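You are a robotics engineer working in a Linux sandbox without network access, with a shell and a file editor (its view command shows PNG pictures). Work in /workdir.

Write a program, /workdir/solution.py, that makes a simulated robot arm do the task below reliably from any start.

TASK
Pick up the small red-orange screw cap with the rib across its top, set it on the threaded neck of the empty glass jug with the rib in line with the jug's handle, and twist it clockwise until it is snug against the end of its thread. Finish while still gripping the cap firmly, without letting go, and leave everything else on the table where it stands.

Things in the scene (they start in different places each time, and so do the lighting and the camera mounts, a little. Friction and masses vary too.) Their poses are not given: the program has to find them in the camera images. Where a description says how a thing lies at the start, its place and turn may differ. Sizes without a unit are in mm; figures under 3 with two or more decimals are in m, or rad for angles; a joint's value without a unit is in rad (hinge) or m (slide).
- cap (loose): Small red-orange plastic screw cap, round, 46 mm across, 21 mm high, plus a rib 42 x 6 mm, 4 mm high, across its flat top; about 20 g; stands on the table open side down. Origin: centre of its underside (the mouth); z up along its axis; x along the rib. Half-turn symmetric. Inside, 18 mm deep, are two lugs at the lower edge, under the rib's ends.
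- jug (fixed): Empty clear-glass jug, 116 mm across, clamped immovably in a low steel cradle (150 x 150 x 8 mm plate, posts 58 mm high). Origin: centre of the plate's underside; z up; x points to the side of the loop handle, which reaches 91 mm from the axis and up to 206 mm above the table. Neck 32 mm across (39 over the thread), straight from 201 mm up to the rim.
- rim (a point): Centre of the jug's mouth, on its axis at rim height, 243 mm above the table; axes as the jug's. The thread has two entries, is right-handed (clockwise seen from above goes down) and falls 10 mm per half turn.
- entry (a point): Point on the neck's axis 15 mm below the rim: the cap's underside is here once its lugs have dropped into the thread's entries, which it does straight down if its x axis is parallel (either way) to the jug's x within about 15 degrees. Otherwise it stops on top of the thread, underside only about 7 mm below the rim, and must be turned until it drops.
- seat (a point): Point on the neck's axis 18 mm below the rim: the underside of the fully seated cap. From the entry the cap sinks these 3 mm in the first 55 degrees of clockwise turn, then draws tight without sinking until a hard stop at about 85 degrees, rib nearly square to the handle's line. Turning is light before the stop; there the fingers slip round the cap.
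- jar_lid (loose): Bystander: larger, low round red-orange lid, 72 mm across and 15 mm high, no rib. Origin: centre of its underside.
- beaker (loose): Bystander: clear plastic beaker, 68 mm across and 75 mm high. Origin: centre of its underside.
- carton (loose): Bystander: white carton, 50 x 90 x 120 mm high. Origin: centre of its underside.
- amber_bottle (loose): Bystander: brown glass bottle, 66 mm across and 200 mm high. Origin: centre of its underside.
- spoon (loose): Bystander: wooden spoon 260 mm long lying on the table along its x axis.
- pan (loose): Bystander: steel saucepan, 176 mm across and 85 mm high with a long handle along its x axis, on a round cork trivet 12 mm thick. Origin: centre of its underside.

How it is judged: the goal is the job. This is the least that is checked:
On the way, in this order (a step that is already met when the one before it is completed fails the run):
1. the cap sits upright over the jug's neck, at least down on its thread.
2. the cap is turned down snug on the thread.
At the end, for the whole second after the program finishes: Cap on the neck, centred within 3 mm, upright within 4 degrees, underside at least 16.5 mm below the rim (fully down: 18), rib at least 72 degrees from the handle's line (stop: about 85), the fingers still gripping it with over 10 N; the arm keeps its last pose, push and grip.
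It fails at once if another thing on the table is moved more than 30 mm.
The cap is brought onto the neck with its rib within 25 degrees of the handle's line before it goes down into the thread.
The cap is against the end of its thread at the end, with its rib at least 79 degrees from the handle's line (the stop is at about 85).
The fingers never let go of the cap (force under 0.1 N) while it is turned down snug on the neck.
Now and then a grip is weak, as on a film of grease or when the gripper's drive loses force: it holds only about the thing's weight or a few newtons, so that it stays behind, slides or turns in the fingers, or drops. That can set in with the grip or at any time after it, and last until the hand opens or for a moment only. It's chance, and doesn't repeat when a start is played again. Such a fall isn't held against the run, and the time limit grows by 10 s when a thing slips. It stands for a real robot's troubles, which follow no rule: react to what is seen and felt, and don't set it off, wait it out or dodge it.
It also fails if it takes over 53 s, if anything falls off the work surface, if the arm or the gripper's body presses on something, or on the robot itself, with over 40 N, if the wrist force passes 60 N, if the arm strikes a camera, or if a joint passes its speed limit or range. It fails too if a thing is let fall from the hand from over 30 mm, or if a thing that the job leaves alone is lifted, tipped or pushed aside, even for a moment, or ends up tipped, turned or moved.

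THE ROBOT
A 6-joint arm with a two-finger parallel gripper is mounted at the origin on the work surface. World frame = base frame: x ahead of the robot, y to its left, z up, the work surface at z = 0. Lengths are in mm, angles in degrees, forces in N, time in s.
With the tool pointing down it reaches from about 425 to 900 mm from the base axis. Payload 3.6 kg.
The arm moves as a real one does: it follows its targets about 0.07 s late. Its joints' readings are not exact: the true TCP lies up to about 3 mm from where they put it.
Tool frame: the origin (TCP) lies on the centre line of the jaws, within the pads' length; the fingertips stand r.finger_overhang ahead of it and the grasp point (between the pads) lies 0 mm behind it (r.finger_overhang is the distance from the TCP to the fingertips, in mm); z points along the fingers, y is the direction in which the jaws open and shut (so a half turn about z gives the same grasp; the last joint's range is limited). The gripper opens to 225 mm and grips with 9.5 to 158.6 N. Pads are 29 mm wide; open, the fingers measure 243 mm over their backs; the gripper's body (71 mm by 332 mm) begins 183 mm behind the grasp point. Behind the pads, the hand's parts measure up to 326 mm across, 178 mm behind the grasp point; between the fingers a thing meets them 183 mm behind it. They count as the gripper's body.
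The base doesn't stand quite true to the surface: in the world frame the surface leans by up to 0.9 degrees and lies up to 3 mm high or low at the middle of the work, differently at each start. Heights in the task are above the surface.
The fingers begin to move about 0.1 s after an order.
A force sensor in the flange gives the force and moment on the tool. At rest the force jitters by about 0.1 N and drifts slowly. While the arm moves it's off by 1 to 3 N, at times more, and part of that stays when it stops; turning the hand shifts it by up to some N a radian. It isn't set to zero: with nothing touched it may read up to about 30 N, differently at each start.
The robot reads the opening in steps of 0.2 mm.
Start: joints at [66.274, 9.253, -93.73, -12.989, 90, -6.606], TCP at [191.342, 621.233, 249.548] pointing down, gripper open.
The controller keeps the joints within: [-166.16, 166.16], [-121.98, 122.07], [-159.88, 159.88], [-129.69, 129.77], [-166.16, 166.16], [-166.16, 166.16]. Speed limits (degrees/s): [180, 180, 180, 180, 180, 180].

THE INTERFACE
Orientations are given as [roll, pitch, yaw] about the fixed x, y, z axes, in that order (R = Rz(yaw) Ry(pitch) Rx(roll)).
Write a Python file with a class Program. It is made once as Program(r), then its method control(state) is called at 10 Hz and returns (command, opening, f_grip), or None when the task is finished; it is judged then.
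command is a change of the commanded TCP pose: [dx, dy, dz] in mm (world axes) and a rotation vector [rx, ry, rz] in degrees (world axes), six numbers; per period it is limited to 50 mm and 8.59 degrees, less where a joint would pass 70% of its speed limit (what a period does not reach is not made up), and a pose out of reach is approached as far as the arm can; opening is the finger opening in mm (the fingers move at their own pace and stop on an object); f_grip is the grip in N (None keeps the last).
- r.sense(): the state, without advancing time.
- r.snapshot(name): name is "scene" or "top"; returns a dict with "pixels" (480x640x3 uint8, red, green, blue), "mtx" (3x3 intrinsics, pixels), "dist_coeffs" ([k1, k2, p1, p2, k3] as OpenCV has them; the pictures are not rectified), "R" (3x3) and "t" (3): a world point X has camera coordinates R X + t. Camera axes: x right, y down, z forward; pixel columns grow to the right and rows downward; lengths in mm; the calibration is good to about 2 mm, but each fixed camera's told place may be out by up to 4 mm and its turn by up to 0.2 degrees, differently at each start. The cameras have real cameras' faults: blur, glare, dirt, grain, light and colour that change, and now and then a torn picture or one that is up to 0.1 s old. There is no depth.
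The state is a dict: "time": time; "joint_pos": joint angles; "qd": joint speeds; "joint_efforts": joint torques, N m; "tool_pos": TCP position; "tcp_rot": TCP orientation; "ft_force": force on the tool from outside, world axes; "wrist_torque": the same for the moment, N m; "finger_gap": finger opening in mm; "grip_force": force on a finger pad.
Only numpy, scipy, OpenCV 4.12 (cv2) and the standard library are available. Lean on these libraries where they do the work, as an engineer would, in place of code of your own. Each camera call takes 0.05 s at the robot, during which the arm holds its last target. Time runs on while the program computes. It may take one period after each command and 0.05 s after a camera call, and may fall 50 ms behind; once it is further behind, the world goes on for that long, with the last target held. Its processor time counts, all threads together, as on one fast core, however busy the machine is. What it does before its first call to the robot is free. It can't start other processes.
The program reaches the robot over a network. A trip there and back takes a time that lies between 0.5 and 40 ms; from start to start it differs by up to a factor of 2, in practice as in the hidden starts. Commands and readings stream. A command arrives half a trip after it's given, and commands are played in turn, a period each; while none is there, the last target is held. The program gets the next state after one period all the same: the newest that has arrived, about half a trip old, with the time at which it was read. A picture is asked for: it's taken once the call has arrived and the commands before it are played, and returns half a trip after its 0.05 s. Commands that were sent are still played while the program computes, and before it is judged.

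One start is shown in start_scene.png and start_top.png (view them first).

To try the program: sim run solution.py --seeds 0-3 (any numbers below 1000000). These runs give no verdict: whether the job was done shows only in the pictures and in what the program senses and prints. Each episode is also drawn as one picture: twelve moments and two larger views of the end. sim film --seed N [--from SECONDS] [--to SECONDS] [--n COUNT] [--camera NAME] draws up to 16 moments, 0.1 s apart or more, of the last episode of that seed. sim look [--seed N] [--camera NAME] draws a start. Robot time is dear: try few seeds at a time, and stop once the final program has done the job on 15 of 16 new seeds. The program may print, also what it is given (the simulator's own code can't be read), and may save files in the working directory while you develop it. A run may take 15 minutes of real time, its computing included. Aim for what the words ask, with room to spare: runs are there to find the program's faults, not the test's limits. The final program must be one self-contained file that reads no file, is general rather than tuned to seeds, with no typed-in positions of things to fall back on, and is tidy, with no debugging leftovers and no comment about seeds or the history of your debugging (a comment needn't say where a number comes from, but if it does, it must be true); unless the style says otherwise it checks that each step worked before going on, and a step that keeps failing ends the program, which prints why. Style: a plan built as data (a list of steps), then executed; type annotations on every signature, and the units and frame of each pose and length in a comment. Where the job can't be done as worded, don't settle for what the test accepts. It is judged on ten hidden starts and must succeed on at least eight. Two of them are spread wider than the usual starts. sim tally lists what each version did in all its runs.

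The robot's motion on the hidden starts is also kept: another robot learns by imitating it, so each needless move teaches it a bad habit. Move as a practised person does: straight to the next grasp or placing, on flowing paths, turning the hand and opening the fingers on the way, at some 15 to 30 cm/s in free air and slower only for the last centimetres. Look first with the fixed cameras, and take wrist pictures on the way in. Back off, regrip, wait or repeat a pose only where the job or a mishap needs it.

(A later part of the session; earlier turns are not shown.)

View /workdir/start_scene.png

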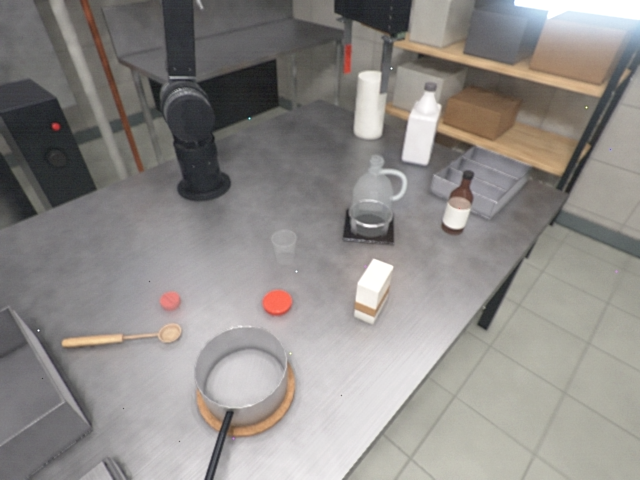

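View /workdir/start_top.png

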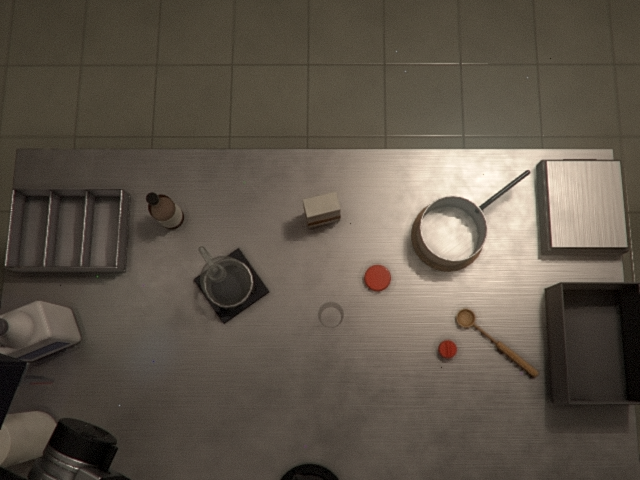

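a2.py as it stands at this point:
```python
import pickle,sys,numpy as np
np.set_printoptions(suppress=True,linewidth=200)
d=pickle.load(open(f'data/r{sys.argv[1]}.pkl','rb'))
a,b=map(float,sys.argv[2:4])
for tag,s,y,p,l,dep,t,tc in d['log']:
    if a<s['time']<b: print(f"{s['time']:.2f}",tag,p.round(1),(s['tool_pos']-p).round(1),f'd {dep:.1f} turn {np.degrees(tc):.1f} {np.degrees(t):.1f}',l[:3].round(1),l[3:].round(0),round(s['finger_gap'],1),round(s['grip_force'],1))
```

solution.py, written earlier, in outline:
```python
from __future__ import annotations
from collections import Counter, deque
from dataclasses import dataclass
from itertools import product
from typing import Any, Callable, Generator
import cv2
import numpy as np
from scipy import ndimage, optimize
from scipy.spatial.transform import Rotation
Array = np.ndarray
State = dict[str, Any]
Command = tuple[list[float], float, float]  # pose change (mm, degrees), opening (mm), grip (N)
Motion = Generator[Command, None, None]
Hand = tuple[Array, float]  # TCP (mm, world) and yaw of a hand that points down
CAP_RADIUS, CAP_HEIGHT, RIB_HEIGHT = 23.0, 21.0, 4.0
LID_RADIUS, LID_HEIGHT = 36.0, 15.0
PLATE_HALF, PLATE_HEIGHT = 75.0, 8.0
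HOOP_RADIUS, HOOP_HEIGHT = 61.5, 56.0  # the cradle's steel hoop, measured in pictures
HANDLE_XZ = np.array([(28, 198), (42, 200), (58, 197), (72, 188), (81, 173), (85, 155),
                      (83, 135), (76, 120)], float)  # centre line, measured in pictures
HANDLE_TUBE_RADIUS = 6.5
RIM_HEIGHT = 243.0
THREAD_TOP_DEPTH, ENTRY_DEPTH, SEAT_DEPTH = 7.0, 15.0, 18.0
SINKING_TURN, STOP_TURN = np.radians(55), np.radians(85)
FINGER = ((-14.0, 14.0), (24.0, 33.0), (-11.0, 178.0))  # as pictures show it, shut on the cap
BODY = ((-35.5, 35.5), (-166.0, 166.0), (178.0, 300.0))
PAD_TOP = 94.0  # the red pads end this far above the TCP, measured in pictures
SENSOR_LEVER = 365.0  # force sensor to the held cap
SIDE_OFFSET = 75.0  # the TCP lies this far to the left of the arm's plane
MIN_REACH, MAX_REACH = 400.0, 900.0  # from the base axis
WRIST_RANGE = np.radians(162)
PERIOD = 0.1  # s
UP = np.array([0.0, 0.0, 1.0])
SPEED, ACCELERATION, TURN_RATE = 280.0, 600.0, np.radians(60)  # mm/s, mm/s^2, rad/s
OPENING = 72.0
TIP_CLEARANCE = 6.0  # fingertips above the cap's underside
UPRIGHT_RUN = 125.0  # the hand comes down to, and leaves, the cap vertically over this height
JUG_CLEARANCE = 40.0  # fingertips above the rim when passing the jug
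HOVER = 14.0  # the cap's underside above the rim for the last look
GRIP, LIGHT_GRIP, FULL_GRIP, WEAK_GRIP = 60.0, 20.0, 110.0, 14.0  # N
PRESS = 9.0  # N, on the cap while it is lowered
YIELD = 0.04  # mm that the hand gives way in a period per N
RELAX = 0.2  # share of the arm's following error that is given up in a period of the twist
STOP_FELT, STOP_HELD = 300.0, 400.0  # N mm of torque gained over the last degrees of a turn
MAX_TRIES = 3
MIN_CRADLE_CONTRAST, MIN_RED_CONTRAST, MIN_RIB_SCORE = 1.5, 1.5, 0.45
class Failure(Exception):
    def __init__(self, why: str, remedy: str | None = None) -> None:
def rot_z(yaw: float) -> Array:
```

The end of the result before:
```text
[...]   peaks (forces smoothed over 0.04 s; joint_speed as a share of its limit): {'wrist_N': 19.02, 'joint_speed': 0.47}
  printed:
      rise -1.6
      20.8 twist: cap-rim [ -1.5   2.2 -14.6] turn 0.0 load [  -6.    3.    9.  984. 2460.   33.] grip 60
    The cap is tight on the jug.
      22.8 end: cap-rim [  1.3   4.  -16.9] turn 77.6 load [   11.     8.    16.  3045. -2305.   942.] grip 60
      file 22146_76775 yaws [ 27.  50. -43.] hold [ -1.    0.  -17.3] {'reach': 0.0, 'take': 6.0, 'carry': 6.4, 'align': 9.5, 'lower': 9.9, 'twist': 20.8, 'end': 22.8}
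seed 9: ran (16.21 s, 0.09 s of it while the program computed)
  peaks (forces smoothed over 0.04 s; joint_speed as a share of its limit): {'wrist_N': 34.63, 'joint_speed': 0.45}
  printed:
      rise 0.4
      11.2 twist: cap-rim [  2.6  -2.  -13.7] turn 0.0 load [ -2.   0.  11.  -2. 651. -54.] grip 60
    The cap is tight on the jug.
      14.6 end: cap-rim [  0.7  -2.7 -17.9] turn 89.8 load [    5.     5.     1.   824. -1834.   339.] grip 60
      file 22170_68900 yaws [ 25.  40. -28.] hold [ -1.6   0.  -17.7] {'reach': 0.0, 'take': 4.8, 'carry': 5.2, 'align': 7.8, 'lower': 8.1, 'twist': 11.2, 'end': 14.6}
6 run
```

```bash
cd /workdir; python3 a2.py 22146_76775 10.5 23 | cut -c1-140; echo; python3 a2.py 21190_54019 11 18| cut -c1-140; echo; python3 a2.py 22170_68900 12.5 15| cut -c1-140
cat > t5.py <<'E'
import pickle,sys,numpy as np,glob,os
from solution import *
import solution
np.set_printoptions(suppress=True,linewidth=200,precision=1)
class R:
    finger_overhang=11.
    def __init__(s,d): s.d=d; s.i=0; s.st=d['pics'][0][1]
    def sense(s): return s.st
    def snapshot(s,n):
        m,s.st,a=s.d['pics'][s.i]; s.i+=1; assert m==n; return a
def truth(log):
    tags=[l[0] for l in log]; tw=[l for l in log if l[0]=='twist']
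    P=np.array([l[1]['tool_pos']+np.array([-l[4][4],l[4][3],0])/365/12 for l in tw]); Y=np.radians([l[1]['tcp_rot'][2] for l in tw])
    return P[:3].mean(0),Y[0],P[-1],Y[-1]
if __name__=='__main__':
  L=[];E_=[]
  for f in sorted(glob.glob('data/r*.pkl'),key=os.path.getmtime):
    d=pickle.load(open(f,'rb')); r=R(d); j=Job(r); list(j.look()); log=d['log']; tags=[l[0] for l in log]
    if 'twist' not in tags or len(d['pics'])!=11: continue
    p0,y0,p1,y1=truth(log); es=[]; o=[]
    def err():
        j.hold=j.surveyed_hold(); es.append(np.r_[(j.cap_at(p0,y0)-j.rim)[:2],j.cap_at(p1,y1)-j.rim+18*UP])
    st=d['pics'][6][1]; j.grasp=(st['tool_pos'],np.radians(st['tcp_rot'][2])); err()
    for k,(n,e) in enumerate((("hand at cap", ("arm", "arm at cap")),("hand at jug", ("arm",)))):
        st=d['pics'][6+k][1]; j.arm.yaw=np.radians(st['tcp_rot'][2]); t=j.in_scene(st['tool_pos']); v=View([d['pics'][6+k][2]]); fit=fit_hand(v,(t,j.arm.yaw))
        o.append(None if fit is None else (fit[1]@(fit[0]-v.project(t)))*(.3,.5))
        j.note_hand(n,e); err()
        c=v.project(t+40*UP); im=cv2.resize(cv2.getRectSubPix(v.rgb[:,:,::-1].copy(),(75,75),tuple(c)),(300,300),interpolation=cv2.INTER_CUBIC).clip(0,255).astype(np.uint8)
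        if fit:
            sh=fit[0]-v.project(t)
            for b in hand_boxes(v,(t,j.arm.yaw))[:2]:
                for z in(-11,94):
                    for q in b[::2]: cv2.circle(im,tuple(np.rint((v.project(at_height(q,t[2]+z))+sh-c+37.5)*4-.5).astype(int)),1,(0,255,0),-1)
        L.append(im)
    E_.append(es); print(f[6:-4],*es,*o,round(j.cap_rise(v,j.cap_at(st['tool_pos'],j.arm.yaw)),1))
  E_=np.array(E_); print(E_.mean(0),'\n',E_.std(0))
  L+=[L[0]*0]*(-len(L)%6); cv2.imwrite('pics/a.png',np.vstack([np.hstack(L[i:i+6]) for i in range(0,len(L),6)]))
E
python3 t5.py
```

View /workdir/pics/a.png

```text
10.59 lower [528.6 177.6 255.5] [-0.1  1.   4. ] d -0.4 turn 0.0 -0.0 [ 0.4 -0.3  1. ] [24.  3.  8.] 44.5 60.0
10.69 lower [528.6 177.6 254.3] [-0.1  0.9  3.5] d 1.3 turn 0.0 -0.0 [0. 0. 1.] [34. 11.  5.] 44.5 60.0
10.79 lower [528.5 177.6 253.1] [-0.1  1.   3.3] d 2.7 turn 0.0 -0.0 [-0.7 -1.1  1.7] [-249.  482.    3.] 44.5 60.0
10.89 lower [528.5 177.6 251.9] [-0.2  0.9  2.9] d 4.3 turn 0.0 -0.0 [-1.7 -2.   0.9] [-389.  774.   11.] 44.5 60.0
10.99 lower [528.3 177.5 251.8] [0.1 0.7 2. ] d 5.3 turn 0.0 -0.0 [-3.8 -1.6  6.3] [-468. 1637.    2.] 44.5 60.0
11.09 lower [528.1 177.5 251.9] [0.7 0.6 1.3] d 5.9 turn 0.0 0.0 [-6.4 -2.2 10.6] [-688. 2520.   16.] 44.5 60.0
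11.19 lower [527.9 177.4 252. ] [1.  0.6 1. ] d 6.1 turn 0.0 0.0 [-6.  -2.4 11.7] [-741. 2466.   -6.] 44.5 60.0
11.29 lower [527.2 177.8 252.1] [1.7 0.2 0.9] d 6.1 turn 0.0 0.0 [-5.2 -1.8 12.1] [-573. 2150.   -2.] 44.5 60.0
11.39 lower [526.4 178.  252.3] [ 2.4 -0.1  0.7] d 6.2 turn 0.0 0.0 [-3.6 -1.5 12.9] [-455. 1642.   -1.] 44.5 60.0
11.49 lower [525.7 178.1 252.5] [ 3.1 -0.2  0.3] d 6.3 turn 0.0 0.0 [-1.3 -1.9 14.9] [-603.  877.   30.] 44.5 60.0
11.59 lower [525.  178.2 252.8] [ 3.7 -0.4 -0.1] d 6.4 turn 0.0 0.0 [-0.3 -1.5 16.7] [-324.  485.   27.] 44.5 60.0
11.69 lower [524.5 178.1 253.2] [ 4.2 -0.4 -0.6] d 6.6 turn 0.0 0.0 [ 2.2 -1.2 18.5] [-161. -390.   21.] 44.5 60.0
11.79 lower [524.2 178.  253.5] [ 4.3 -0.3 -1. ] d 6.6 turn 0.0 0.0 [ 1.4 -1.4 17.3] [-91. -85.  14.] 44.5 60.0
11.89 lower [524.  177.9 253.7] [ 4.2 -0.2 -1. ] d 6.4 turn 0.0 0.0 [ 1.4 -0.  14. ] [ 298. -158.   -8.] 44.5 60.0
11.99 lower [524.1 177.9 253.8] [ 4.  -0.3 -1. ] d 6.2 turn 0.0 0.0 [ 1.2  0.3 11.6] [ 447. -191.   -9.] 44.5 60.0
12.09 lower [524.3 178.1 253.9] [ 3.7 -0.5 -0.9] d 6.1 turn 0.0 0.0 [ 0.8  0.2 10.4] [426. -92.  -5.] 44.5 60.0
12.19 lower [524.5 178.6 253.9] [ 3.5 -0.9 -0.9] d 6.1 turn 0.0 0.0 [ 0.7 -0.2 10.8] [ 346. -110.   -0.] 44.5 60.0
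12.29 lower [524.6 179.1 254. ] [ 3.4 -1.5 -1. ] d 6.1 turn 0.0 0.0 [ 1.  -0.2 10.8] [356. -98.   3.] 44.5 60.0
12.39 lower [524.5 179.7 254.1] [ 3.5 -2.1 -1.1] d 6.1 turn 0.0 0.0 [ 0.9 -0.  10.8] [ 360. -101.   -7.] 44.5 60.0
12.49 lower [524.3 180.4 254.2] [ 3.7 -2.7 -1.2] d 6.1 turn 0.0 0.0 [ 1.  -0.1 10.9] [ 347. -113.   -1.] 44.5 60.0
12.59 lower [523.9 180.9 254.2] [ 4.1 -3.3 -1.2] d 6.1 turn 0.0 0.0 [ 1.  -0.1 11. ] [346. -86.   5.] 44.5 60.0
12.69 lower [523.3 181.3 254.4] [ 4.6 -3.5 -1.3] d 6.1 turn 0.0 0.1 [ 1.2 -2.4 11.6] [-534. -164.   33.] 44.5 60.0
12.79 lower [522.7 181.5 254.4] [ 5.1 -3.4 -1.4] d 6.1 turn 0.0 0.1 [ 1.3 -1.7 10.9] [-313. -104.   18.] 44.5 60.0
12.89 lower [522.1 181.5 254.5] [ 5.5 -2.9 -1.5] d 6.1 turn 0.0 0.1 [ 1.  -1.4 10. ] [-334. -110.   27.] 44.5 60.0
12.99 lower [522.1 181.5 253.3] [ 4.4 -2.5 -0.6] d 6.5 turn 0.0 0.1 [ 0.7 -0.6 -0.6] [ 1. -7.  2.] 44.5 60.0
13.09 lower [522.3 181.5 252.1] [ 2.7 -1.8  1.1] d 6.0 turn 0.0 0.1 [ 4.  -1.5 -0.4] [ -329. -1444.     6.] 44.5 60.0
13.19 lower [522.  181.4 252. ] [ 1.8 -1.1  1.1] d 6.0 turn 0.0 0.1 [1.6 0.4 7.1] [ 202. -539.   14.] 44.5 60.0
13.29 lower [522.3 181.3 252. ] [ 0.8 -0.6  0.8] d 6.4 turn 0.0 0.0 [9.1 2.7 9.2] [ 1025. -3311.    29.] 44.5 60.0
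13.39 lower [522.8 181.5 252. ] [ 0.1 -0.7  0.8] d 6.3 turn 0.0 0.0 [10.5  3.5  8.4] [ 1556. -3798.    30.] 44.5 60.0
13.49 lower [523.4 181.8 252. ] [-0.4 -1.   0.8] d 6.3 turn 0.0 -0.0 [9.2 3.8 9.3] [ 1708. -3256.    39.] 44.5 60.0
13.59 lower [524.  182.3 252. ] [-1.  -1.5  0.8] d 6.3 turn 0.0 -0.0 [9.1 3.9 9.7] [ 1720. -3251.    54.] 44.5 60.0
13.69 lower [524.4 182.8 252. ] [-1.5 -2.   0.8] d 6.3 turn 0.3 -0.0 [9.4 2.4 8.8] [ 1119. -3273.    14.] 44.5 60.0
13.79 lower [525.2 183.3 252.1] [-2.4 -2.   0.8] d 6.3 turn 1.1 -0.0 [ 6.9  3.  10.3] [ 1126. -2656.    44.] 44.5 60.0
13.89 lower [525.5 184.  252.1] [-2.8 -2.4  0.7] d 6.3 turn 2.3 0.3 [7.1 0.9 9.9] [  504. -2599.    24.] 44.5 60.0
13.99 lower [525.4 184.4 252.1] [-2.9 -2.4  0.7] d 6.3 turn 3.7 1.1 [7.  1.5 9.6] [  553. -2485.    20.] 44.5 60.0
14.09 lower [525.6 184.5 252.4] [-3.3 -2.   0.1] d 6.6 turn 5.0 2.3 [ 4.7  1.7 14.8] [  488. -2022.    49.] 44.5 60.0
14.19 lower [525.6 184.8 252.6] [-3.4 -2.  -0.2] d 6.7 turn 5.8 3.6 [ 6.4  1.7 15.5] [  789. -2441.    85.] 44.5 60.0
14.29 lower [525.4 185.1 252.8] [-2.9 -2.1 -0.2] d 6.5 turn 6.0 4.8 [ 3.7 -0.4 13.5] [   85. -1342.    33.] 44.5 60.0
14.39 lower [525.  185.1 252.9] [-2.4 -1.8 -0.2] d 6.4 turn 5.4 5.7 [ 4.9 -2.7 11. ] [ -736. -1587.     2.] 44.5 60.0
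14.49 lower [524.8 184.7 252.9] [-2.2 -1.3 -0.2] d 6.4 turn 3.8 6.0 [ 5.4 -3.  10.7] [-1087. -1812.    15.] 44.5 60.0
14.59 lower [524.7 184.1 253.1] [-2.1 -0.8 -0.3] d 6.4 turn 1.4 5.9 [ 4.2 -3.7 11.8] [-1446. -1252.   -73.] 44.5 60.0
14.69 lower [525.  184.1 253.2] [-2.4 -0.9 -0.5] d 6.4 turn -1.7 4.4 [ 2.8 -4.8 12. ] [-1571. -1023.   -62.] 44.5 60.0
14.79 lower [525.6 183.8 253.3] [-3.  -0.6 -0.6] d 6.4 turn -5.3 2.0 [ 2.1 -3.9 11.6] [-1502.  -868.   -44.] 44.5 60.0
14.89 lower [526.3 184.  253.4] [-3.7 -0.8 -0.7] d 6.4 turn -8.9 -1.1 [ 2.5 -5.1 10.9] [-1604. -1174.   -53.] 44.5 60.0
14.99 lower [527.  184.2 253.4] [-4.4 -1.  -0.7] d 6.4 turn -12.2 -4.6 [ 0.5 -5.2 10.1] [-1692.  -931.   -32.] 44.5 60.0
15.09 lower [527.2 184.8 253.4] [-4.1 -1.5 -0.4] d 6.1 turn -14.7 -8.2 [-0.5 -3.5  9.9] [-1047.   151.   -50.] 44.5 60.0
15.19 lower [527.5 185.3 253.4] [-3.8 -1.9 -0.4] d 6.1 turn -15.9 -11.4 [-0.5 -4.2  8.2] [-1329.  -145.   -22.] 44.5 60.0
15.29 lower [527.5 185.6 253.5] [-3.4 -2.1 -0.5] d 6.1 turn -15.7 -13.9 [-3.9 -5.9 10.7] [-1865.   999.   -65.] 44.5 60.0
15.39 lower [527.2 185.7 253.6] [-2.8 -2.2 -0.7] d 6.2 turn -13.9 -15.2 [-9.9 -8.1 13.3] [-2646.  3107.  -118.] 44.5 60.0
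15.49 lower [526.7 185.6 253.8] [-2.3 -2.2 -0.9] d 6.2 turn -10.5 -15.3 [-9.  -8.5 12.3] [-2652.  2964.  -101.] 44.5 60.0
15.59 lower [526.5 185.4 253.8] [-2.1 -1.9 -0.9] d 6.2 turn -5.6 -13.9 [-5.3 -6.  10. ] [-1908.  1567.   -19.] 44.5 60.0
15.69 lower [526.3 185.3 253.8] [-1.8 -1.8 -0.8] d 6.2 turn 0.3 -10.6 [-0.1 -2.5  7.7] [-541.   43.   27.] 44.5 60.0
15.79 lower [526.5 185.4 253.5] [-2.  -1.8 -0.6] d 6.2 turn 0.3 -5.9 [ 6.5 -0.3  2.8] [  284. -2430.    85.] 44.5 60.0
15.89 lower [526.3 185.2 253.4] [-1.9 -1.6 -0.5] d 6.2 turn 6.2 -0.7 [ 0.7 -1.1  7.4] [-298. -186.  -83.] 44.5 60.0
15.99 lower [526.4 185.2 253.4] [-2.  -1.5 -0.4] d 6.2 turn 11.6 0.8 [0.8 0.1 7.4] [ 200. -286.   93.] 44.5 60.0
16.09 lower [527.  185.  253.4] [-2.6 -1.3 -0.4] d 6.2 turn 15.9 5.7 [-0.2  0.2  8.3] [ 202. -256.   37.] 44.5 60.0
16.19 lower [526.9 184.6 253.3] [-2.6 -1.  -0.4] d 6.2 turn 18.8 11.0 [ 1.1 -5.9  8.3] [-2227.  -137.   130.] 44.5 60.0
16.29 lower [527.2 184.1 253.3] [-2.7 -1.2 -0.3] d 6.2 turn 20.0 15.3 [-0.  -8.1  7.3] [-3063.    18.   154.] 44.5 60.0
16.39 lower [527.2 184.  253.3] [-2.7 -0.9 -0.4] d 6.2 turn 19.4 18.3 [-6.5  0.5 10.9] [-129. 2412.  -19.] 44.5 60.0
16.49 lower [526.9 184.  253.4] [-2.4 -0.9 -0.5] d 6.2 turn 17.1 19.6 [-6.7 -0.6 10.6] [-594. 2568.  -40.] 44.5 60.0
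16.59 lower [526.4 184.1 253.5] [-2.  -1.  -0.6] d 6.2 turn 13.3 19.5 [-5.8 -0.5 10.5] [-532. 2314.  -70.] 44.5 60.0
16.69 lower [525.8 184.2 253.5] [-1.3 -1.1 -0.6] d 6.2 turn 8.2 17.5 [-5.4 -1.3 10.7] [-566. 2113.  -28.] 44.5 60.0
16.79 lower [525.9 184.4 253.4] [-1.4 -1.3 -0.5] d 6.2 turn 2.5 13.8 [-0.9 -0.7  6.7] [-228.  -93.    6.] 44.5 60.0
16.89 lower [525.4 184.1 253.4] [-0.9 -1.  -0.5] d 6.2 turn -3.5 9.0 [0.9 0.  8.1] [-355. -163.  -25.] 44.5 60.0
16.99 lower [525.1 184.3 253.3] [-0.6 -1.2 -0.4] d 6.2 turn -9.2 3.4 [ 0.5 -1.4  7.9] [-308. -154.  -12.] 44.5 60.0
17.09 lower [525.3 183.8 253.3] [-0.8 -0.7 -0.4] d 6.2 turn -14.0 -2.6 [-0.2 -0.7  8.2] [-375.  -61.  -14.] 44.5 60.0
17.19 lower [525.7 183.7 253.2] [-1.2 -0.6 -0.3] d 6.2 turn -17.6 -8.2 [ 0.7 -2.6  5.2] [-749. -527.  -19.] 44.5 60.0
17.29 lower [525.9 183.7 253.1] [-1.4 -0.7 -0.2] d 6.2 turn -19.6 -13.1 [ 0.9 -5.3  7. ] [-1420.  -345.   -49.] 44.5 60.0
17.39 lower [526.3 183.6 253.2] [-1.8 -0.6 -0.3] d 6.2 turn -19.9 -16.8 [-7.9 -6.9 11.7] [-2228.  2596.   -91.] 44.5 60.0
17.49 lower [526.5 183.6 253.3] [-2.  -0.6 -0.4] d 6.2 turn -18.4 -18.9 [ -8.7 -10.6  12.8] [-3220.  2835.   -39.] 44.5 60.0
17.59 lower [526.7 183.6 253.5] [-2.2 -0.6 -0.6] d 6.2 turn -15.2 -19.4 [-10.4 -10.9  13.3] [-3547.  3276.   -50.] 44.5 60.0
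17.69 lower [526.9 183.7 253.6] [-2.4 -0.7 -0.7] d 6.2 turn -10.7 -18.6 [-7.2 -9.5 11.4] [-3143.  2206.    -1.] 44.5 60.0
17.79 lower [526.9 184.2 253.6] [-2.4 -1.2 -0.7] d 6.2 turn -5.3 -15.6 [-2.5 -3.7  9.3] [-869.  805.   24.] 44.5 60.0
17.89 lower [527.  184.2 253.4] [-2.5 -1.1 -0.5] d 6.2 turn -5.3 -11.2 [ 2.2 -2.3  4. ] [ -490. -1176.    21.] 44.5 60.0
17.99 lower [527.2 184.2 253.2] [-2.7 -1.1 -0.3] d 6.2 turn -5.3 -6.3 [ 5.1 -0.8  2.9] [   20. -1936.   -15.] 44.5 60.0
18.09 lower [527.3 184.2 252. ] [-2.8 -1.1  0.9] d 6.2 turn -5.3 -5.5 [ 5.  -1.5  2.5] [ -459. -1763.    13.] 44.5 60.0
18.19 lower [527.4 184.4 251.9] [-2.4 -1.1  0.9] d 6.3 turn 0.7 -5.4 [-2.5 -2.8  7.5] [-973.  745.  -30.] 44.5 60.0
18.29 lower [527.  184.3 252.1] [-1.9 -1.   0.1] d 6.9 turn 6.5 -4.9 [-2.  -4.7 12.8] [-1757.   717.    71.] 44.5 60.0
18.39 lower [526.8 184.5 252.1] [-1.7 -1.2 -0.1] d 7.2 turn 11.8 0.1 [ 5.9 -1.3  8.7] [ -279. -2217.    73.] 44.5 60.0
18.49 lower [527.4 184.5 251.8] [-2.2 -1.2  0.1] d 7.2 turn 11.8 5.9 [14.8 -3.   3.2] [ -786. -5486.   128.] 44.5 60.0
18.59 lower [527.8 184.1 251.6] [-2.6 -1.   0.3] d 7.2 turn 11.8 10.8 [11.7 -9.   4.4] [-3375. -4049.    20.] 44.5 60.0
18.69 lower [528.2 183.7 251.5] [-2.9 -0.6  0.2] d 7.4 turn 11.8 11.7 [ 12.2 -10.4   4.3] [-3667. -3991.   141.] 44.5 60.0
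18.79 lower [528.1 182.8 251.4] [-2.7  0.2 -0. ] d 7.7 turn 16.1 11.7 [  7.8 -10.1   7.6] [-3815. -2811.    97.] 44.5 60.0
18.89 lower [528.  181.7 251.3] [-2.5  1.3 -0.1] d 7.9 turn 18.9 12.0 [  6.8 -10.3   6.7] [-4298. -2383.   279.] 44.5 60.0
18.99 lower [527.6 180.9 251.2] [-1.9  1.2  0. ] d 8.0 turn 20.0 15.4 [  1.6 -13.1   5.2] [-4755.  -288.   215.] 44.5 60.0
19.09 lower [527.5 180.4 250. ] [-1.5  0.8  1.1] d 8.0 turn 20.0 18.2 [ -3.5 -12.1   1.8] [-4424.  1485.   214.] 44.5 60.0
19.19 lower [527.4 180.1 248.8] [-1.2  0.6  2.4] d 8.0 turn 20.0 19.5 [-1.8 -8.2  1.8] [-3252.  1034.   159.] 44.5 60.0
19.29 lower [527.3 179.8 248.5] [-0.8  0.6  2.6] d 8.0 turn 20.0 19.7 [-2.  -7.3  3.2] [-2864.  1043.   149.] 44.5 60.0
19.39 lower [527.2 179.6 248.3] [-0.3  0.7  2.4] d 8.4 turn 20.0 19.8 [-1.2 -6.8  3.6] [-2660.   900.   148.] 44.5 60.0
19.49 lower [527.1 179.4 248.1] [-0.3  0.7  2.2] d 8.9 turn 20.0 19.8 [-1.1 -4.2  3.3] [-1886.   737.   136.] 44.5 60.0
19.59 lower [527.1 179.3 247.9] [-0.3  0.7  2.1] d 9.1 turn 20.0 19.8 [-1.2 -2.7  3.7] [-1277.   872.   152.] 44.5 60.0
19.69 lower [527.  179.2 247.7] [-0.2  0.8  1.8] d 9.6 turn 20.0 19.8 [-1.8 -2.8  4.2] [-1336.   870.   194.] 44.5 60.0
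19.79 lower [526.9 179.1 247.5] [-0.1  0.9  1.6] d 10.1 turn 20.0 19.9 [-2.3 -3.2  4.7] [-1333.  1127.   223.] 44.5 60.0
19.89 lower [526.8 178.3 247.3] [0.  1.6 1.2] d 10.6 turn 19.3 19.9 [-3.  -2.5  5. ] [-1123.  1152.   233.] 44.5 60.0
19.99 lower [526.7 178.3 247.2] [0.1 1.6 0.9] d 11.0 turn 19.3 20.0 [-2.2 -0.8  4.5] [-615.  946.  233.] 44.5 60.0
20.09 lower [526.8 178.3 246.5] [-0.   1.6  1. ] d 11.7 turn 19.3 19.7 [1.1 2.4 1.5] [ 697. -132.   84.] 44.5 60.0
20.19 lower [526.8 178.3 245.8] [-0.1  1.4  1.2] d 12.1 turn 19.3 19.5 [0.8 0.4 1.2] [165. 154.  22.] 44.5 60.0
20.29 lower [526.8 178.3 245.1] [-0.2  1.2  1.3] d 12.8 turn 19.3 19.4 [0.9 1.1 1.1] [261. 248.  35.] 44.5 60.0
20.39 lower [526.7 178.4 244.4] [-0.2  1.1  1.4] d 13.3 turn 19.3 19.4 [-0.4  0.8  1.1] [491. 481.  35.] 44.5 60.0
20.49 lower [526.7 178.4 243.7] [-0.2  1.   1.6] d 13.8 turn 19.3 19.4 [-1.1  1.6  1.3] [597. 642.  32.] 44.5 60.0
20.59 lower [526.6 178.4 243.4] [-0.   1.   1.5] d 14.2 turn 19.3 19.3 [-1.8  1.4  2.8] [524. 984.  36.] 44.5 60.0
20.69 lower [526.4 178.5 243.4] [0.4 1.  1.3] d 14.5 turn 19.3 19.3 [-4.8  2.5  7.5] [ 625. 2172.   53.] 44.5 60.0
20.79 twist [526.2 178.8 243.6] [0.7 0.8 1. ] d 14.6 turn 2.0 0.0 [-5.6  3.1  9.4] [ 984. 2460.   33.] 44.5 60.0
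20.89 twist [525.9 179.2 243.7] [0.8 0.4 0.6] d 14.8 turn 6.0 0.0 [-6.6  6.   9. ] [2021. 2456.   18.] 44.9 20.0
20.99 twist [525.7 179.4 243.7] [1.  0.1 0.6] d 14.8 turn 11.0 1.6 [-4.9  3.6  7.4] [1408. 1850.   77.] 44.9 20.0
21.09 twist [525.7 179.6 243.6] [ 1.  -0.1  0.7] d 14.8 turn 16.0 5.4 [-1.8  4.   3.3] [1245. 1049.   74.] 44.9 20.0
21.19 twist [525.7 179.8 243.4] [ 1.  -0.3  0.8] d 14.9 turn 21.0 10.2 [-0.4  3.7  1.4] [1246.  709.   82.] 44.9 20.0
21.29 twist [525.7 179.9 243.2] [ 0.9 -0.4  1. ] d 14.9 turn 26.0 15.2 [ 0.2  4.1 -0.1] [1289.  674.   77.] 44.9 20.0
21.39 twist [525.8 179.9 242.9] [ 0.6 -0.5  1. ] d 15.1 turn 31.0 20.2 [ 2.7  4.7 -1. ] [1461. -252.  100.] 44.9 20.0
21.49 twist [526.  180.1 242.6] [ 0.4 -0.6  1.3] d 15.2 turn 36.0 25.2 [ 6.3  7.2 -4.1] [ 2525. -1379.   139.] 44.9 20.0
21.59 twist [526.2 180.3 242.1] [ 0.2 -0.8  1.6] d 15.4 turn 41.0 30.3 [ 5.5  9.  -6.8] [ 2883. -1441.   168.] 44.9 20.0
21.69 twist [526.4 180.5 241.5] [ 0. -1.  2.] d 15.6 turn 46.0 35.3 [ 6.7 10.  -8.5] [ 3009. -1509.   171.] 44.9 20.0
21.79 twist [526.5 180.7 241. ] [-0.1 -1.2  2.4] d 15.7 turn 51.0 40.3 [  7.2  10.5 -10. ] [ 3286. -1711.   222.] 44.9 20.0
21.89 twist [526.7 180.9 240.4] [-0.2 -1.4  2.7] d 15.9 turn 55.7 45.3 [  7.8  10.6 -12.1] [ 3498. -1827.   222.] 44.9 20.0
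21.99 twist [526.9 181.1 240.1] [-0.2 -1.5  2.8] d 16.2 turn 60.1 50.3 [  8.4  11.7 -13.4] [ 3612. -1814.   234.] 44.9 20.0
22.09 twist [526.9 181.2 240. ] [-0.1 -1.6  2.5] d 16.5 turn 65.1 55.0 [ 5.8  8.3 -9.2] [2741. -795.  214.] 44.9 20.0
22.19 twist [526.9 181.3 240.1] [ 0.1 -1.6  2.3] d 16.7 turn 70.1 59.5 [ 5.4  9.9 -8.3] [3372. -541.  255.] 44.9 20.0
22.29 twist [527.  181.5 240. ] [ 0.1 -1.6  2.2] d 16.8 turn 75.1 64.4 [  7.3  10.7 -10.6] [ 3781. -1191.   266.] 44.9 20.0
22.39 twist [527.3 181.6 239.9] [-0.1 -1.7  2.3] d 16.9 turn 77.9 69.4 [ 13.   12.7 -13.9] [ 4087. -3015.   378.] 44.9 20.0
22.49 twist [527.8 181.6 239.9] [-0.1 -1.7  2.5] d 16.8 turn 77.9 74.0 [ 12.9   7.6 -10.6] [ 2601. -2961.  2063.] 44.5 60.0
22.59 twist [528.4 182.  240.2] [-0.4 -1.3  2.3] d 16.6 turn 77.9 77.1 [18.8 15.5 -3.2] [ 5280. -4405.   797.] 44.5 59.8
22.69 twist [528.7 182.3 241. ] [-0.4 -1.3  1.5] d 16.6 turn 77.9 77.6 [ 8.   9.3 11.4] [4110. -899.  967.] 44.7 60.0
22.79 end [528.7 182.3 241. ] [-0.3 -1.2  1.2] d 16.9 turn 77.9 77.6 [11.1  7.6 16.2] [ 3045. -2305.   942.] 44.7 59.9

11.05 lower [471.7 158.1 257.7] [0.7 0.4 1.9] d 2.1 turn 0.0 -0.0 [ 3.4 -1.4  3.5] [ -452. -1416.     6.] 44.7 60.0
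11.15 lower [471.9 158.  257.5] [0.6 0.4 1.8] d 2.4 turn 0.0 -0.0 [ 4.6 -1.5  4.2] [ -522. -1738.     7.] 44.7 60.0
11.25 lower [472.  158.  257.4] [0.5 0.5 1.6] d 2.7 turn 0.0 -0.0 [ 5.3 -2.   5. ] [ -680. -2004.     3.] 44.7 60.0
11.35 lower [472.2 157.9 257.2] [0.4 0.6 1.6] d 2.9 turn 0.0 -0.0 [ 5.3 -2.1  5.1] [ -676. -1976.   -15.] 44.7 60.0
11.45 lower [472.4 157.9 257.1] [0.4 0.6 1.6] d 3.1 turn 0.0 -0.0 [ 5.2 -2.1  5. ] [ -660. -1948.     2.] 44.7 60.0
11.55 lower [472.5 158.2 256.9] [0.4 0.3 1.6] d 3.3 turn 0.0 -0.0 [ 5.2 -1.8  5.1] [ -658. -1921.     3.] 44.7 60.0
11.65 lower [472.6 158.1 256.7] [0.4 0.4 1.5] d 3.4 turn 0.0 -0.0 [ 4.9 -2.   4.8] [ -660. -1857.   -13.] 44.7 60.0
11.75 lower [472.5 158.3 256.6] [0.6 0.2 1.5] d 3.6 turn 0.0 -0.0 [ 5.  -1.7  5.1] [ -617. -1850.    -3.] 44.7 60.0
11.85 lower [472.7 158.3 256.4] [0.6 0.3 1.5] d 3.8 turn 0.0 -0.0 [ 5.3 -1.6  4.9] [ -603. -1864.    13.] 44.7 60.0
11.95 lower [472.9 158.2 256.2] [0.5 0.4 1.5] d 3.9 turn 0.0 -0.0 [ 5.1 -1.9  4.7] [ -635. -1875.    14.] 44.7 60.0
12.05 lower [473.  158.2 256.1] [0.4 0.5 1.5] d 4.1 turn 0.0 -0.0 [ 4.7 -1.5  4.9] [ -633. -1842.    15.] 44.7 60.0
12.15 lower [473.2 158.1 255.9] [0.4 0.5 1.5] d 4.3 turn 0.0 -0.0 [ 4.8 -1.9  4.6] [ -637. -1812.    10.] 44.7 60.0
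12.25 lower [473.4 158.  255.7] [0.3 0.6 1.5] d 4.5 turn 0.0 -0.0 [ 4.6 -2.   4.5] [ -626. -1813.     3.] 44.7 60.0
12.35 lower [473.4 158.3 255.6] [0.4 0.4 1.5] d 4.7 turn 0.0 0.0 [ 4.5 -2.4  5. ] [ -636. -1794.   -11.] 44.7 60.0
12.45 lower [473.6 158.3 255.4] [0.4 0.5 1.5] d 4.8 turn 0.0 -0.0 [ 4.3 -2.   5. ] [ -638. -1810.    -4.] 44.7 60.0
12.55 lower [473.5 158.3 255.2] [0.6 0.4 1.5] d 5.0 turn 0.0 -0.0 [ 4.9 -2.2  5.3] [ -633. -1808.   -14.] 44.7 60.0
12.65 lower [473.8 158.2 254. ] [0.3 0.5 2.3] d 5.4 turn 0.0 -0.0 [ 8.6 -1.9  0.4] [ -487. -3123.     2.] 44.7 60.0
12.75 lower [474.1 158.2 252.8] [0.1 0.6 3.2] d 5.6 turn 0.0 -0.0 [ 7.5 -2.4  1.6] [ -699. -2772.   -11.] 44.7 60.0
12.85 lower [474.3 158.1 251.6] [0.  0.7 3.4] d 6.6 turn 0.0 -0.0 [ 7.2 -1.7  1. ] [ -609. -2735.    31.] 44.7 60.0
12.95 lower [474.4 157.5 251.7] [0.2 1.4 2.4] d 7.6 turn 0.0 -0.0 [ 0.6  0.  10.2] [-180. -303.   -0.] 44.7 60.0
13.05 lower [474.4 156.8 251.9] [0.6 2.2 1.7] d 8.1 turn 0.0 -0.0 [-0.4  0.2 13.2] [-146.  182.   -8.] 44.7 60.0
13.15 lower [474.7 156.2 252. ] [0.5 2.8 1.6] d 8.2 turn 0.0 -0.0 [ 1.3 -0.3 12. ] [-278. -475.   14.] 44.7 60.0
13.25 lower [475.4 155.9 252.1] [-0.2  3.1  1.4] d 8.2 turn 0.0 -0.0 [-0.8 -0.7 12.1] [-395.   68.  -13.] 44.7 60.0
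13.35 lower [476.  155.7 252.2] [-0.7  3.2  1.3] d 8.2 turn 0.0 -0.0 [-0.7 -0.7 12.2] [-399.   88.   -8.] 44.7 60.0
13.45 lower [476.4 155.6 252.5] [-1.1  3.4  0.9] d 8.3 turn 0.0 -0.0 [ 0.8  0.8 15.2] [  65. -384.   25.] 44.7 60.0
13.55 lower [476.8 155.8 252.9] [-1.5  3.3  0. ] d 8.7 turn 0.0 0.0 [-0.9  1.2 20.6] [308.  58.   8.] 44.7 60.0
13.65 lower [476.9 156.1 253.1] [-1.6  2.8 -0.7] d 9.3 turn 0.0 0.0 [ 0.8 -2.1 13.2] [-780. -372.  -28.] 44.7 60.0
13.75 lower [476.8 156.2 253.4] [-1.5  2.7 -1.4] d 9.7 turn 0.0 0.0 [ 1.9 -1.  17.3] [-492. -731.   10.] 44.7 60.0
13.85 lower [476.7 156.1 253.3] [-1.5  2.2 -1.8] d 10.2 turn 0.0 0.1 [ 6.1 -9.1  5.9] [-3298. -2260.     9.] 44.7 60.0
13.95 lower [476.9 155.9 253.2] [-1.6  2.2 -1.7] d 10.2 turn 0.0 0.1 [  6.2 -10.    5.1] [-3613. -2391.    -2.] 44.7 60.0
14.05 lower [477.2 155.5 253. ] [-1.9  2.5 -1.5] d 10.2 turn 0.0 0.1 [ 6.4 -9.5  4.6] [-3638. -2390.    -2.] 44.7 60.0
14.15 lower [477.2 155.  252.8] [-1.8  2.8 -1.3] d 10.2 turn 0.0 0.1 [ 4.7 -6.2  5.2] [-2299. -1760.    10.] 44.7 60.0
14.25 lower [477.3 154.9 252.6] [-1.8  2.7 -1.2] d 10.2 turn 0.0 0.1 [ 3.1 -3.7  4.3] [-1371. -1171.    23.] 44.7 60.0
14.35 lower [477.3 154.9 251.9] [-1.8  2.3 -0.7] d 10.5 turn 0.0 0.2 [ 0.3 -0.8  0.1] [-383.  -51.   13.] 44.7 60.0
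14.45 lower [477.3 154.9 251.2] [-1.6  1.9 -0.3] d 10.8 turn 0.0 0.1 [-0.3  0.4  0.4] [-96. -19.  29.] 44.7 60.0
14.55 lower [477.3 154.9 250.5] [-1.4  1.5  0.2] d 11.0 turn 0.0 0.0 [-0.4  0.1  0.5] [ -3. -23.  20.] 44.7 60.0
14.65 lower [477.3 154.9 249.8] [-1.3  1.   0.7] d 11.2 turn 0.0 0.0 [-0.4  0.3  0.8] [76. 26.  9.] 44.7 60.0
14.75 lower [477.3 154.9 249.1] [-1.2  0.8  1.3] d 11.3 turn 0.0 0.0 [-2.6  1.5  0.5] [546. 683.   6.] 44.7 60.0
14.85 lower [477.1 155.  248.4] [-0.1  1.3  2.4] d 10.9 turn 0.0 0.0 [-6.8  4.2  0.3] [1364. 2314.   41.] 44.7 60.0
14.95 lower [476.7 155.2 247.7] [0.6 1.3 3.1] d 10.9 turn 0.0 0.0 [-10.6   3.8   2.6] [1229. 3731.   52.] 44.7 60.0
15.05 lower [476.2 155.3 247.7] [1.1 1.3 2.7] d 11.3 turn 0.0 0.0 [-13.1   3.1   7.8] [1086. 4766.   28.] 44.7 60.0
15.15 twist [475.7 155.6 248.2] [1.7 1.  1.9] d 11.7 turn 2.0 0.0 [-13.9   3.   11.7] [ 848. 5184.   13.] 44.7 60.1
15.25 twist [475.5 155.4 248.3] [1.7 0.9 1.2] d 12.2 turn 6.0 0.0 [-2.9 -4.8  0.6] [-1754.  1185.    34.] 45.2 20.0
15.35 twist [475.3 155.2 248.4] [1.9 1.  1. ] d 12.3 turn 11.0 1.6 [-5.4 -5.9  1.1] [-2231.  1931.    91.] 45.2 20.0
15.45 twist [475.  154.7 248.3] [2.2 1.2 1.1] d 12.3 turn 16.0 5.4 [-8.6 -7.3  0.3] [-2728.  3006.    88.] 45.4 20.0
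15.55 twist [474.8 154.3 248.1] [2.1 1.4 0.8] d 12.8 turn 21.0 10.1 [-6.  -6.9  0.3] [-2831.  2269.    48.] 45.4 20.0
15.65 twist [474.4 153.7 247.8] [2.2 1.3 0.5] d 13.4 turn 26.0 15.1 [-10.2  -8.8   4.2] [-3538.  3766.   275.] 45.4 20.0
15.75 twist [474.1 153.5 247.4] [2.  1.1 0.3] d 14.0 turn 31.0 20.1 [-5.1 -1.  -0.4] [-672. 2110.  -15.] 45.4 20.0
15.85 twist [473.9 153.4 246.8] [ 1.7  0.9 -0. ] d 14.9 turn 36.0 25.1 [-2.4  1.3 -0.2] [ 203. 1321.  -78.] 45.4 20.0
15.95 twist [473.6 153.4 246.1] [ 1.5  0.7 -0.1] d 15.7 turn 41.0 30.1 [-2.3  2.3  0.6] [ 525. 1084. -163.] 45.4 20.0
16.05 twist [473.3 153.5 245.4] [ 1.5  0.5 -0.2] d 16.5 turn 46.0 35.1 [-2.3  2.8  1.6] [ 451. 1217. -190.] 45.4 20.0
16.15 twist [472.8 153.6 244.7] [ 1.6  0.4 -0.2] d 17.1 turn 51.0 40.1 [-6.5  1.7  5.5] [  95. 2689. -216.] 45.4 20.0
16.25 twist [472.3 153.7 244.1] [ 1.8  0.3 -0.1] d 17.7 turn 56.0 45.1 [-6.1  1.8  5.5] [ 153. 2972. -260.] 45.4 20.0
16.35 twist [471.7 153.8 244. ] [ 2.2  0.2 -0.4] d 18.1 turn 60.6 50.1 [-10.1   1.7  11.8] [ -27. 4303. -305.] 45.2 20.0
16.45 twist [471.  153.9 244.2] [ 2.5  0.1 -0.8] d 18.3 turn 63.5 55.1 [-13.2   0.3  17.5] [-220. 5634. -331.] 45.4 20.1
16.55 twist [470.5 154.  244.4] [ 2.6 -0.1 -1. ] d 18.2 turn 67.8 59.6 [-9.   1.8 13.3] [  97. 4302. -402.] 45.2 20.0
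16.65 twist [470.1 154.1 244.4] [ 2.6 -0.3 -0.9] d 18.2 turn 72.8 63.0 [-3.4  2.1  6.9] [ 456. 2448. -472.] 45.2 20.0
16.75 twist [470.  154.3 244.3] [ 2.4 -0.4 -0.7] d 18.1 turn 77.2 67.2 [-1.3  2.6  3.3] [ 644. 1672. -556.] 45.2 20.0
16.85 twist [469.9 154.4 244.1] [ 2.2 -0.5 -0.6] d 18.1 turn 80.3 72.0 [-1.5  3.6  5.6] [ 698. 1920. -609.] 45.2 20.0
16.95 twist [469.8 154.5 244.2] [ 2.1 -0.5 -0.7] d 18.2 turn 82.4 76.4 [-7.3  2.7 10.4] [ 581. 3879. -632.] 44.7 60.0
17.05 twist [469.6 154.6 244.3] [ 2.2 -0.5 -0.8] d 18.2 turn 83.7 79.7 [-9.7  2.6 12.6] [ 588. 4839. -663.] 44.7 60.0
17.15 twist [469.4 154.7 244.4] [ 2.3 -0.5 -0.9] d 18.2 turn 84.8 81.9 [-9.2  3.5 10.9] [ 699. 4695. -695.] 44.7 60.0
17.25 twist [469.2 154.7 244.4] [ 2.3 -0.5 -0.9] d 18.2 turn 86.1 83.3 [-8.1  3.8  8.1] [ 890. 4284. -671.] 44.7 60.0
17.35 twist [469.  154.8 244.4] [ 2.3 -0.5 -0.8] d 18.2 turn 87.4 84.5 [-8.6  4.4  7.4] [1002. 4588. -524.] 44.7 60.0
17.45 twist [468.7 155.  244.4] [ 2.4 -0.4 -0.8] d 18.2 turn 88.5 85.7 [-11.6   4.6   9.6] [1209. 5527. -437.] 44.7 60.0
17.55 twist [468.6 155.1 244.3] [ 2.4 -0.4 -0.8] d 18.2 turn 88.5 87.0 [-10.6   5.4   9. ] [1420. 5296. -110.] 44.7 60.0
17.65 twist [468.6 155.2 244.2] [ 2.3 -0.6 -0.7] d 18.2 turn 88.5 88.0 [-6.7  6.4  6.2] [1727. 3748.  144.] 44.7 59.9
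17.75 twist [468.7 155.4 244.1] [ 2.1 -0.7 -0.5] d 18.2 turn 88.5 88.2 [-3.   6.3  5. ] [1782. 2657.   37.] 44.7 59.9
17.85 end [468.7 155.4 244.1] [ 2.1 -0.7 -0.5] d 18.2 turn 88.5 88.2 [-1.8  2.8  5.3] [ 486. 2092.   -7.] 44.7 59.9

12.54 twist [510.4 194.5 243.8] [ 0.8 -0.1 -0.4] d 17.9 turn 66.0 55.6 [-5.8  3.7 12.3] [ 701. 2091. -118.] 44.9 20.0
12.64 twist [509.9 194.6 244.2] [ 1.1  0.1 -0.9] d 18.0 turn 70.1 60.6 [-10.5   3.4  15.8] [ 414. 3588.  -79.] 44.9 20.0
12.74 twist [509.3 194.7 244.7] [ 1.6  0.1 -1.5] d 18.1 turn 72.6 65.4 [-16.6   1.9  18.9] [  76. 5940.  -75.] 44.9 20.0
12.84 twist [508.6 194.7 245.3] [ 2.3  0.2 -2.1] d 18.1 turn 73.4 69.4 [-22.1   1.6  22.7] [-193. 7968. -133.] 44.9 20.1
12.94 twist [508.  194.8 245.9] [ 2.8  0.2 -2.7] d 18.2 turn 73.4 71.9 [-26.5   0.8  25.9] [-386. 9277. -134.] 44.9 20.1
13.04 twist [507.8 194.9 245.8] [ 2.8  0.  -2.6] d 18.1 turn 75.4 72.9 [-11.9   3.6   9.7] [ 480. 4007. -161.] 44.9 20.0
13.14 twist [507.9 194.9 245.4] [ 2.4 -0.1 -2.1] d 18.0 turn 79.0 73.3 [-3.9  2.4  2. ] [  91. 1151. -166.] 44.9 20.0
13.24 twist [508.3 194.9 244.9] [ 1.8 -0.2 -1.3] d 17.7 turn 81.6 75.4 [-1.9  2.   0.7] [  72.  446. -192.] 44.5 60.0
13.34 twist [508.6 194.9 244.4] [ 1.2 -0.2 -1.1] d 18.0 turn 83.3 78.7 [-2.6  3.1  4.9] [ 234.  651. -219.] 44.5 60.0
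13.44 twist [508.8 195.  244.2] [ 1.  -0.2 -0.9] d 18.0 turn 84.6 81.2 [-5.5  5.   9.3] [ 731. 1791. -209.] 44.5 60.0
13.54 twist [508.8 195.  244.2] [ 0.9 -0.3 -0.9] d 18.0 turn 85.9 83.0 [-7.7  5.9 13.3] [1110. 2552. -194.] 44.5 60.0
13.64 twist [508.7 195.1 244.3] [ 1.  -0.3 -1.1] d 18.1 turn 87.1 84.3 [-8.   5.6 14.3] [1041. 2796. -195.] 44.5 60.0
13.74 twist [508.5 195.2 244.6] [ 1.2 -0.4 -1.3] d 18.1 turn 88.2 85.6 [-10.7   5.   15.2] [ 923. 3730. -157.] 44.5 60.0
13.84 twist [508.  195.2 245. ] [ 1.7 -0.4 -1.7] d 18.1 turn 88.7 86.8 [-18.2   3.4  20.1] [ 304. 6350.   19.] 44.5 60.0
13.94 twist [507.4 195.1 245.5] [ 2.2 -0.3 -2.3] d 18.1 turn 88.7 87.8 [-26.1   1.4  24.8] [-368. 9231.  184.] 44.5 60.0
14.04 twist [507.  195.1 245.6] [ 2.5 -0.3 -2.3] d 18.0 turn 88.7 88.4 [-16.2   3.7  12.4] [ 371. 5774.   98.] 44.5 60.0
14.14 twist [507.  195.  245.3] [ 2.2 -0.3 -1.9] d 18.0 turn 88.7 88.5 [-6.9  3.6  3.8] [ 261. 2421.   33.] 44.5 60.0
14.24 twist [507.3 194.9 244.7] [ 1.7 -0.3 -1.2] d 17.9 turn 90.0 88.5 [ 1.1  4.4 -3. ] [ 538. -430.   53.] 44.5 60.0
14.34 twist [508.  194.9 243.9] [ 0.8 -0.4 -0.3] d 17.8 turn 90.0 88.8 [ 8.6  5.9 -8.5] [  953. -3028.   219.] 44.5 60.0
14.44 twist [508.6 194.9 243.4] [ 0.2 -0.4  0.1] d 17.8 turn 90.0 89.7 [ 6.7  5.4 -2.4] [ 1013. -2418.   457.] 44.5 60.0
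14.54 twist [509.1 194.9 243.1] [-0.3 -0.4  0.4] d 17.8 turn 90.0 89.8 [ 5.8  5.1 -0.3] [  919. -2176.   355.] 44.5 60.0
14.64 end [509.1 194.9 243.1] [-0.3 -0.4  0.3] d 17.9 turn 90.0 89.8 [4.9 5.  0.6] [  824. -1834.   339.] 44.5 60.0
21191_49934 [ 0.2 -2.8 -3.7 -2.7  2. ] [-0.3 -3.5 -4.4 -3.3  2. ] [ 0.7 -2.   1.  -1.4  1.4] [-0.4  0. ] [ 1.3 -1.3] 0.6
21188_50874 [ 2.  -1.4  2.1 -0.6 -1.6] [ 3.  -1.2  2.2 -0.7 -1.6] [ 3.3 -1.1  2.4 -0.6 -1.6] [0.3 0. ] [0.2 0.2] 3.5
21189_51286 [ 2.1 -0.1 -1.1 -0.7 -0.8] [ 2.6  0.2 -1.5 -0.7 -0.9] [ 3.2  0.3 -0.6 -0.5 -1.4] [0.3 0.2] [ 0.3 -0.6] 2.9
21190_54019 [ 6.9 -1.3  0.8 -2.3 -0.2] [ 4.7 -2.2  3.5 -2.2 -0.1] [ 5.  -2.   3.9 -2.  -0.2] [-1.3 -1.4] [0.2 0. ] 5.9
22170_68900 [ 2.4 -3.4 -0.7 -4.7  0.2] [ 2.4 -3.4 -0.7 -4.7  0.2] [ 2.3 -1.9  1.2 -2.5  0.2] None [ 0.6 -0.1] 0.4
22146_76775 [-2.8  1.3 -0.8  3.3  1.6] [-2.8  1.3 -0.8  3.3  1.6] [-2.1  2.6  1.4  4.8  1.4] None [ 0.6 -0.5] -1.6
[[ 1.8 -1.3 -0.6 -1.3  0.2]
 [ 1.6 -1.5 -0.3 -1.4  0.2]
 [ 2.1 -0.7  1.6 -0.4 -0. ]] 
 [[2.9 1.6 1.8 2.5 1.3]
 [2.5 1.8 2.6 2.5 1.3]
 [2.3 1.7 1.4 2.4 1.2]]
```

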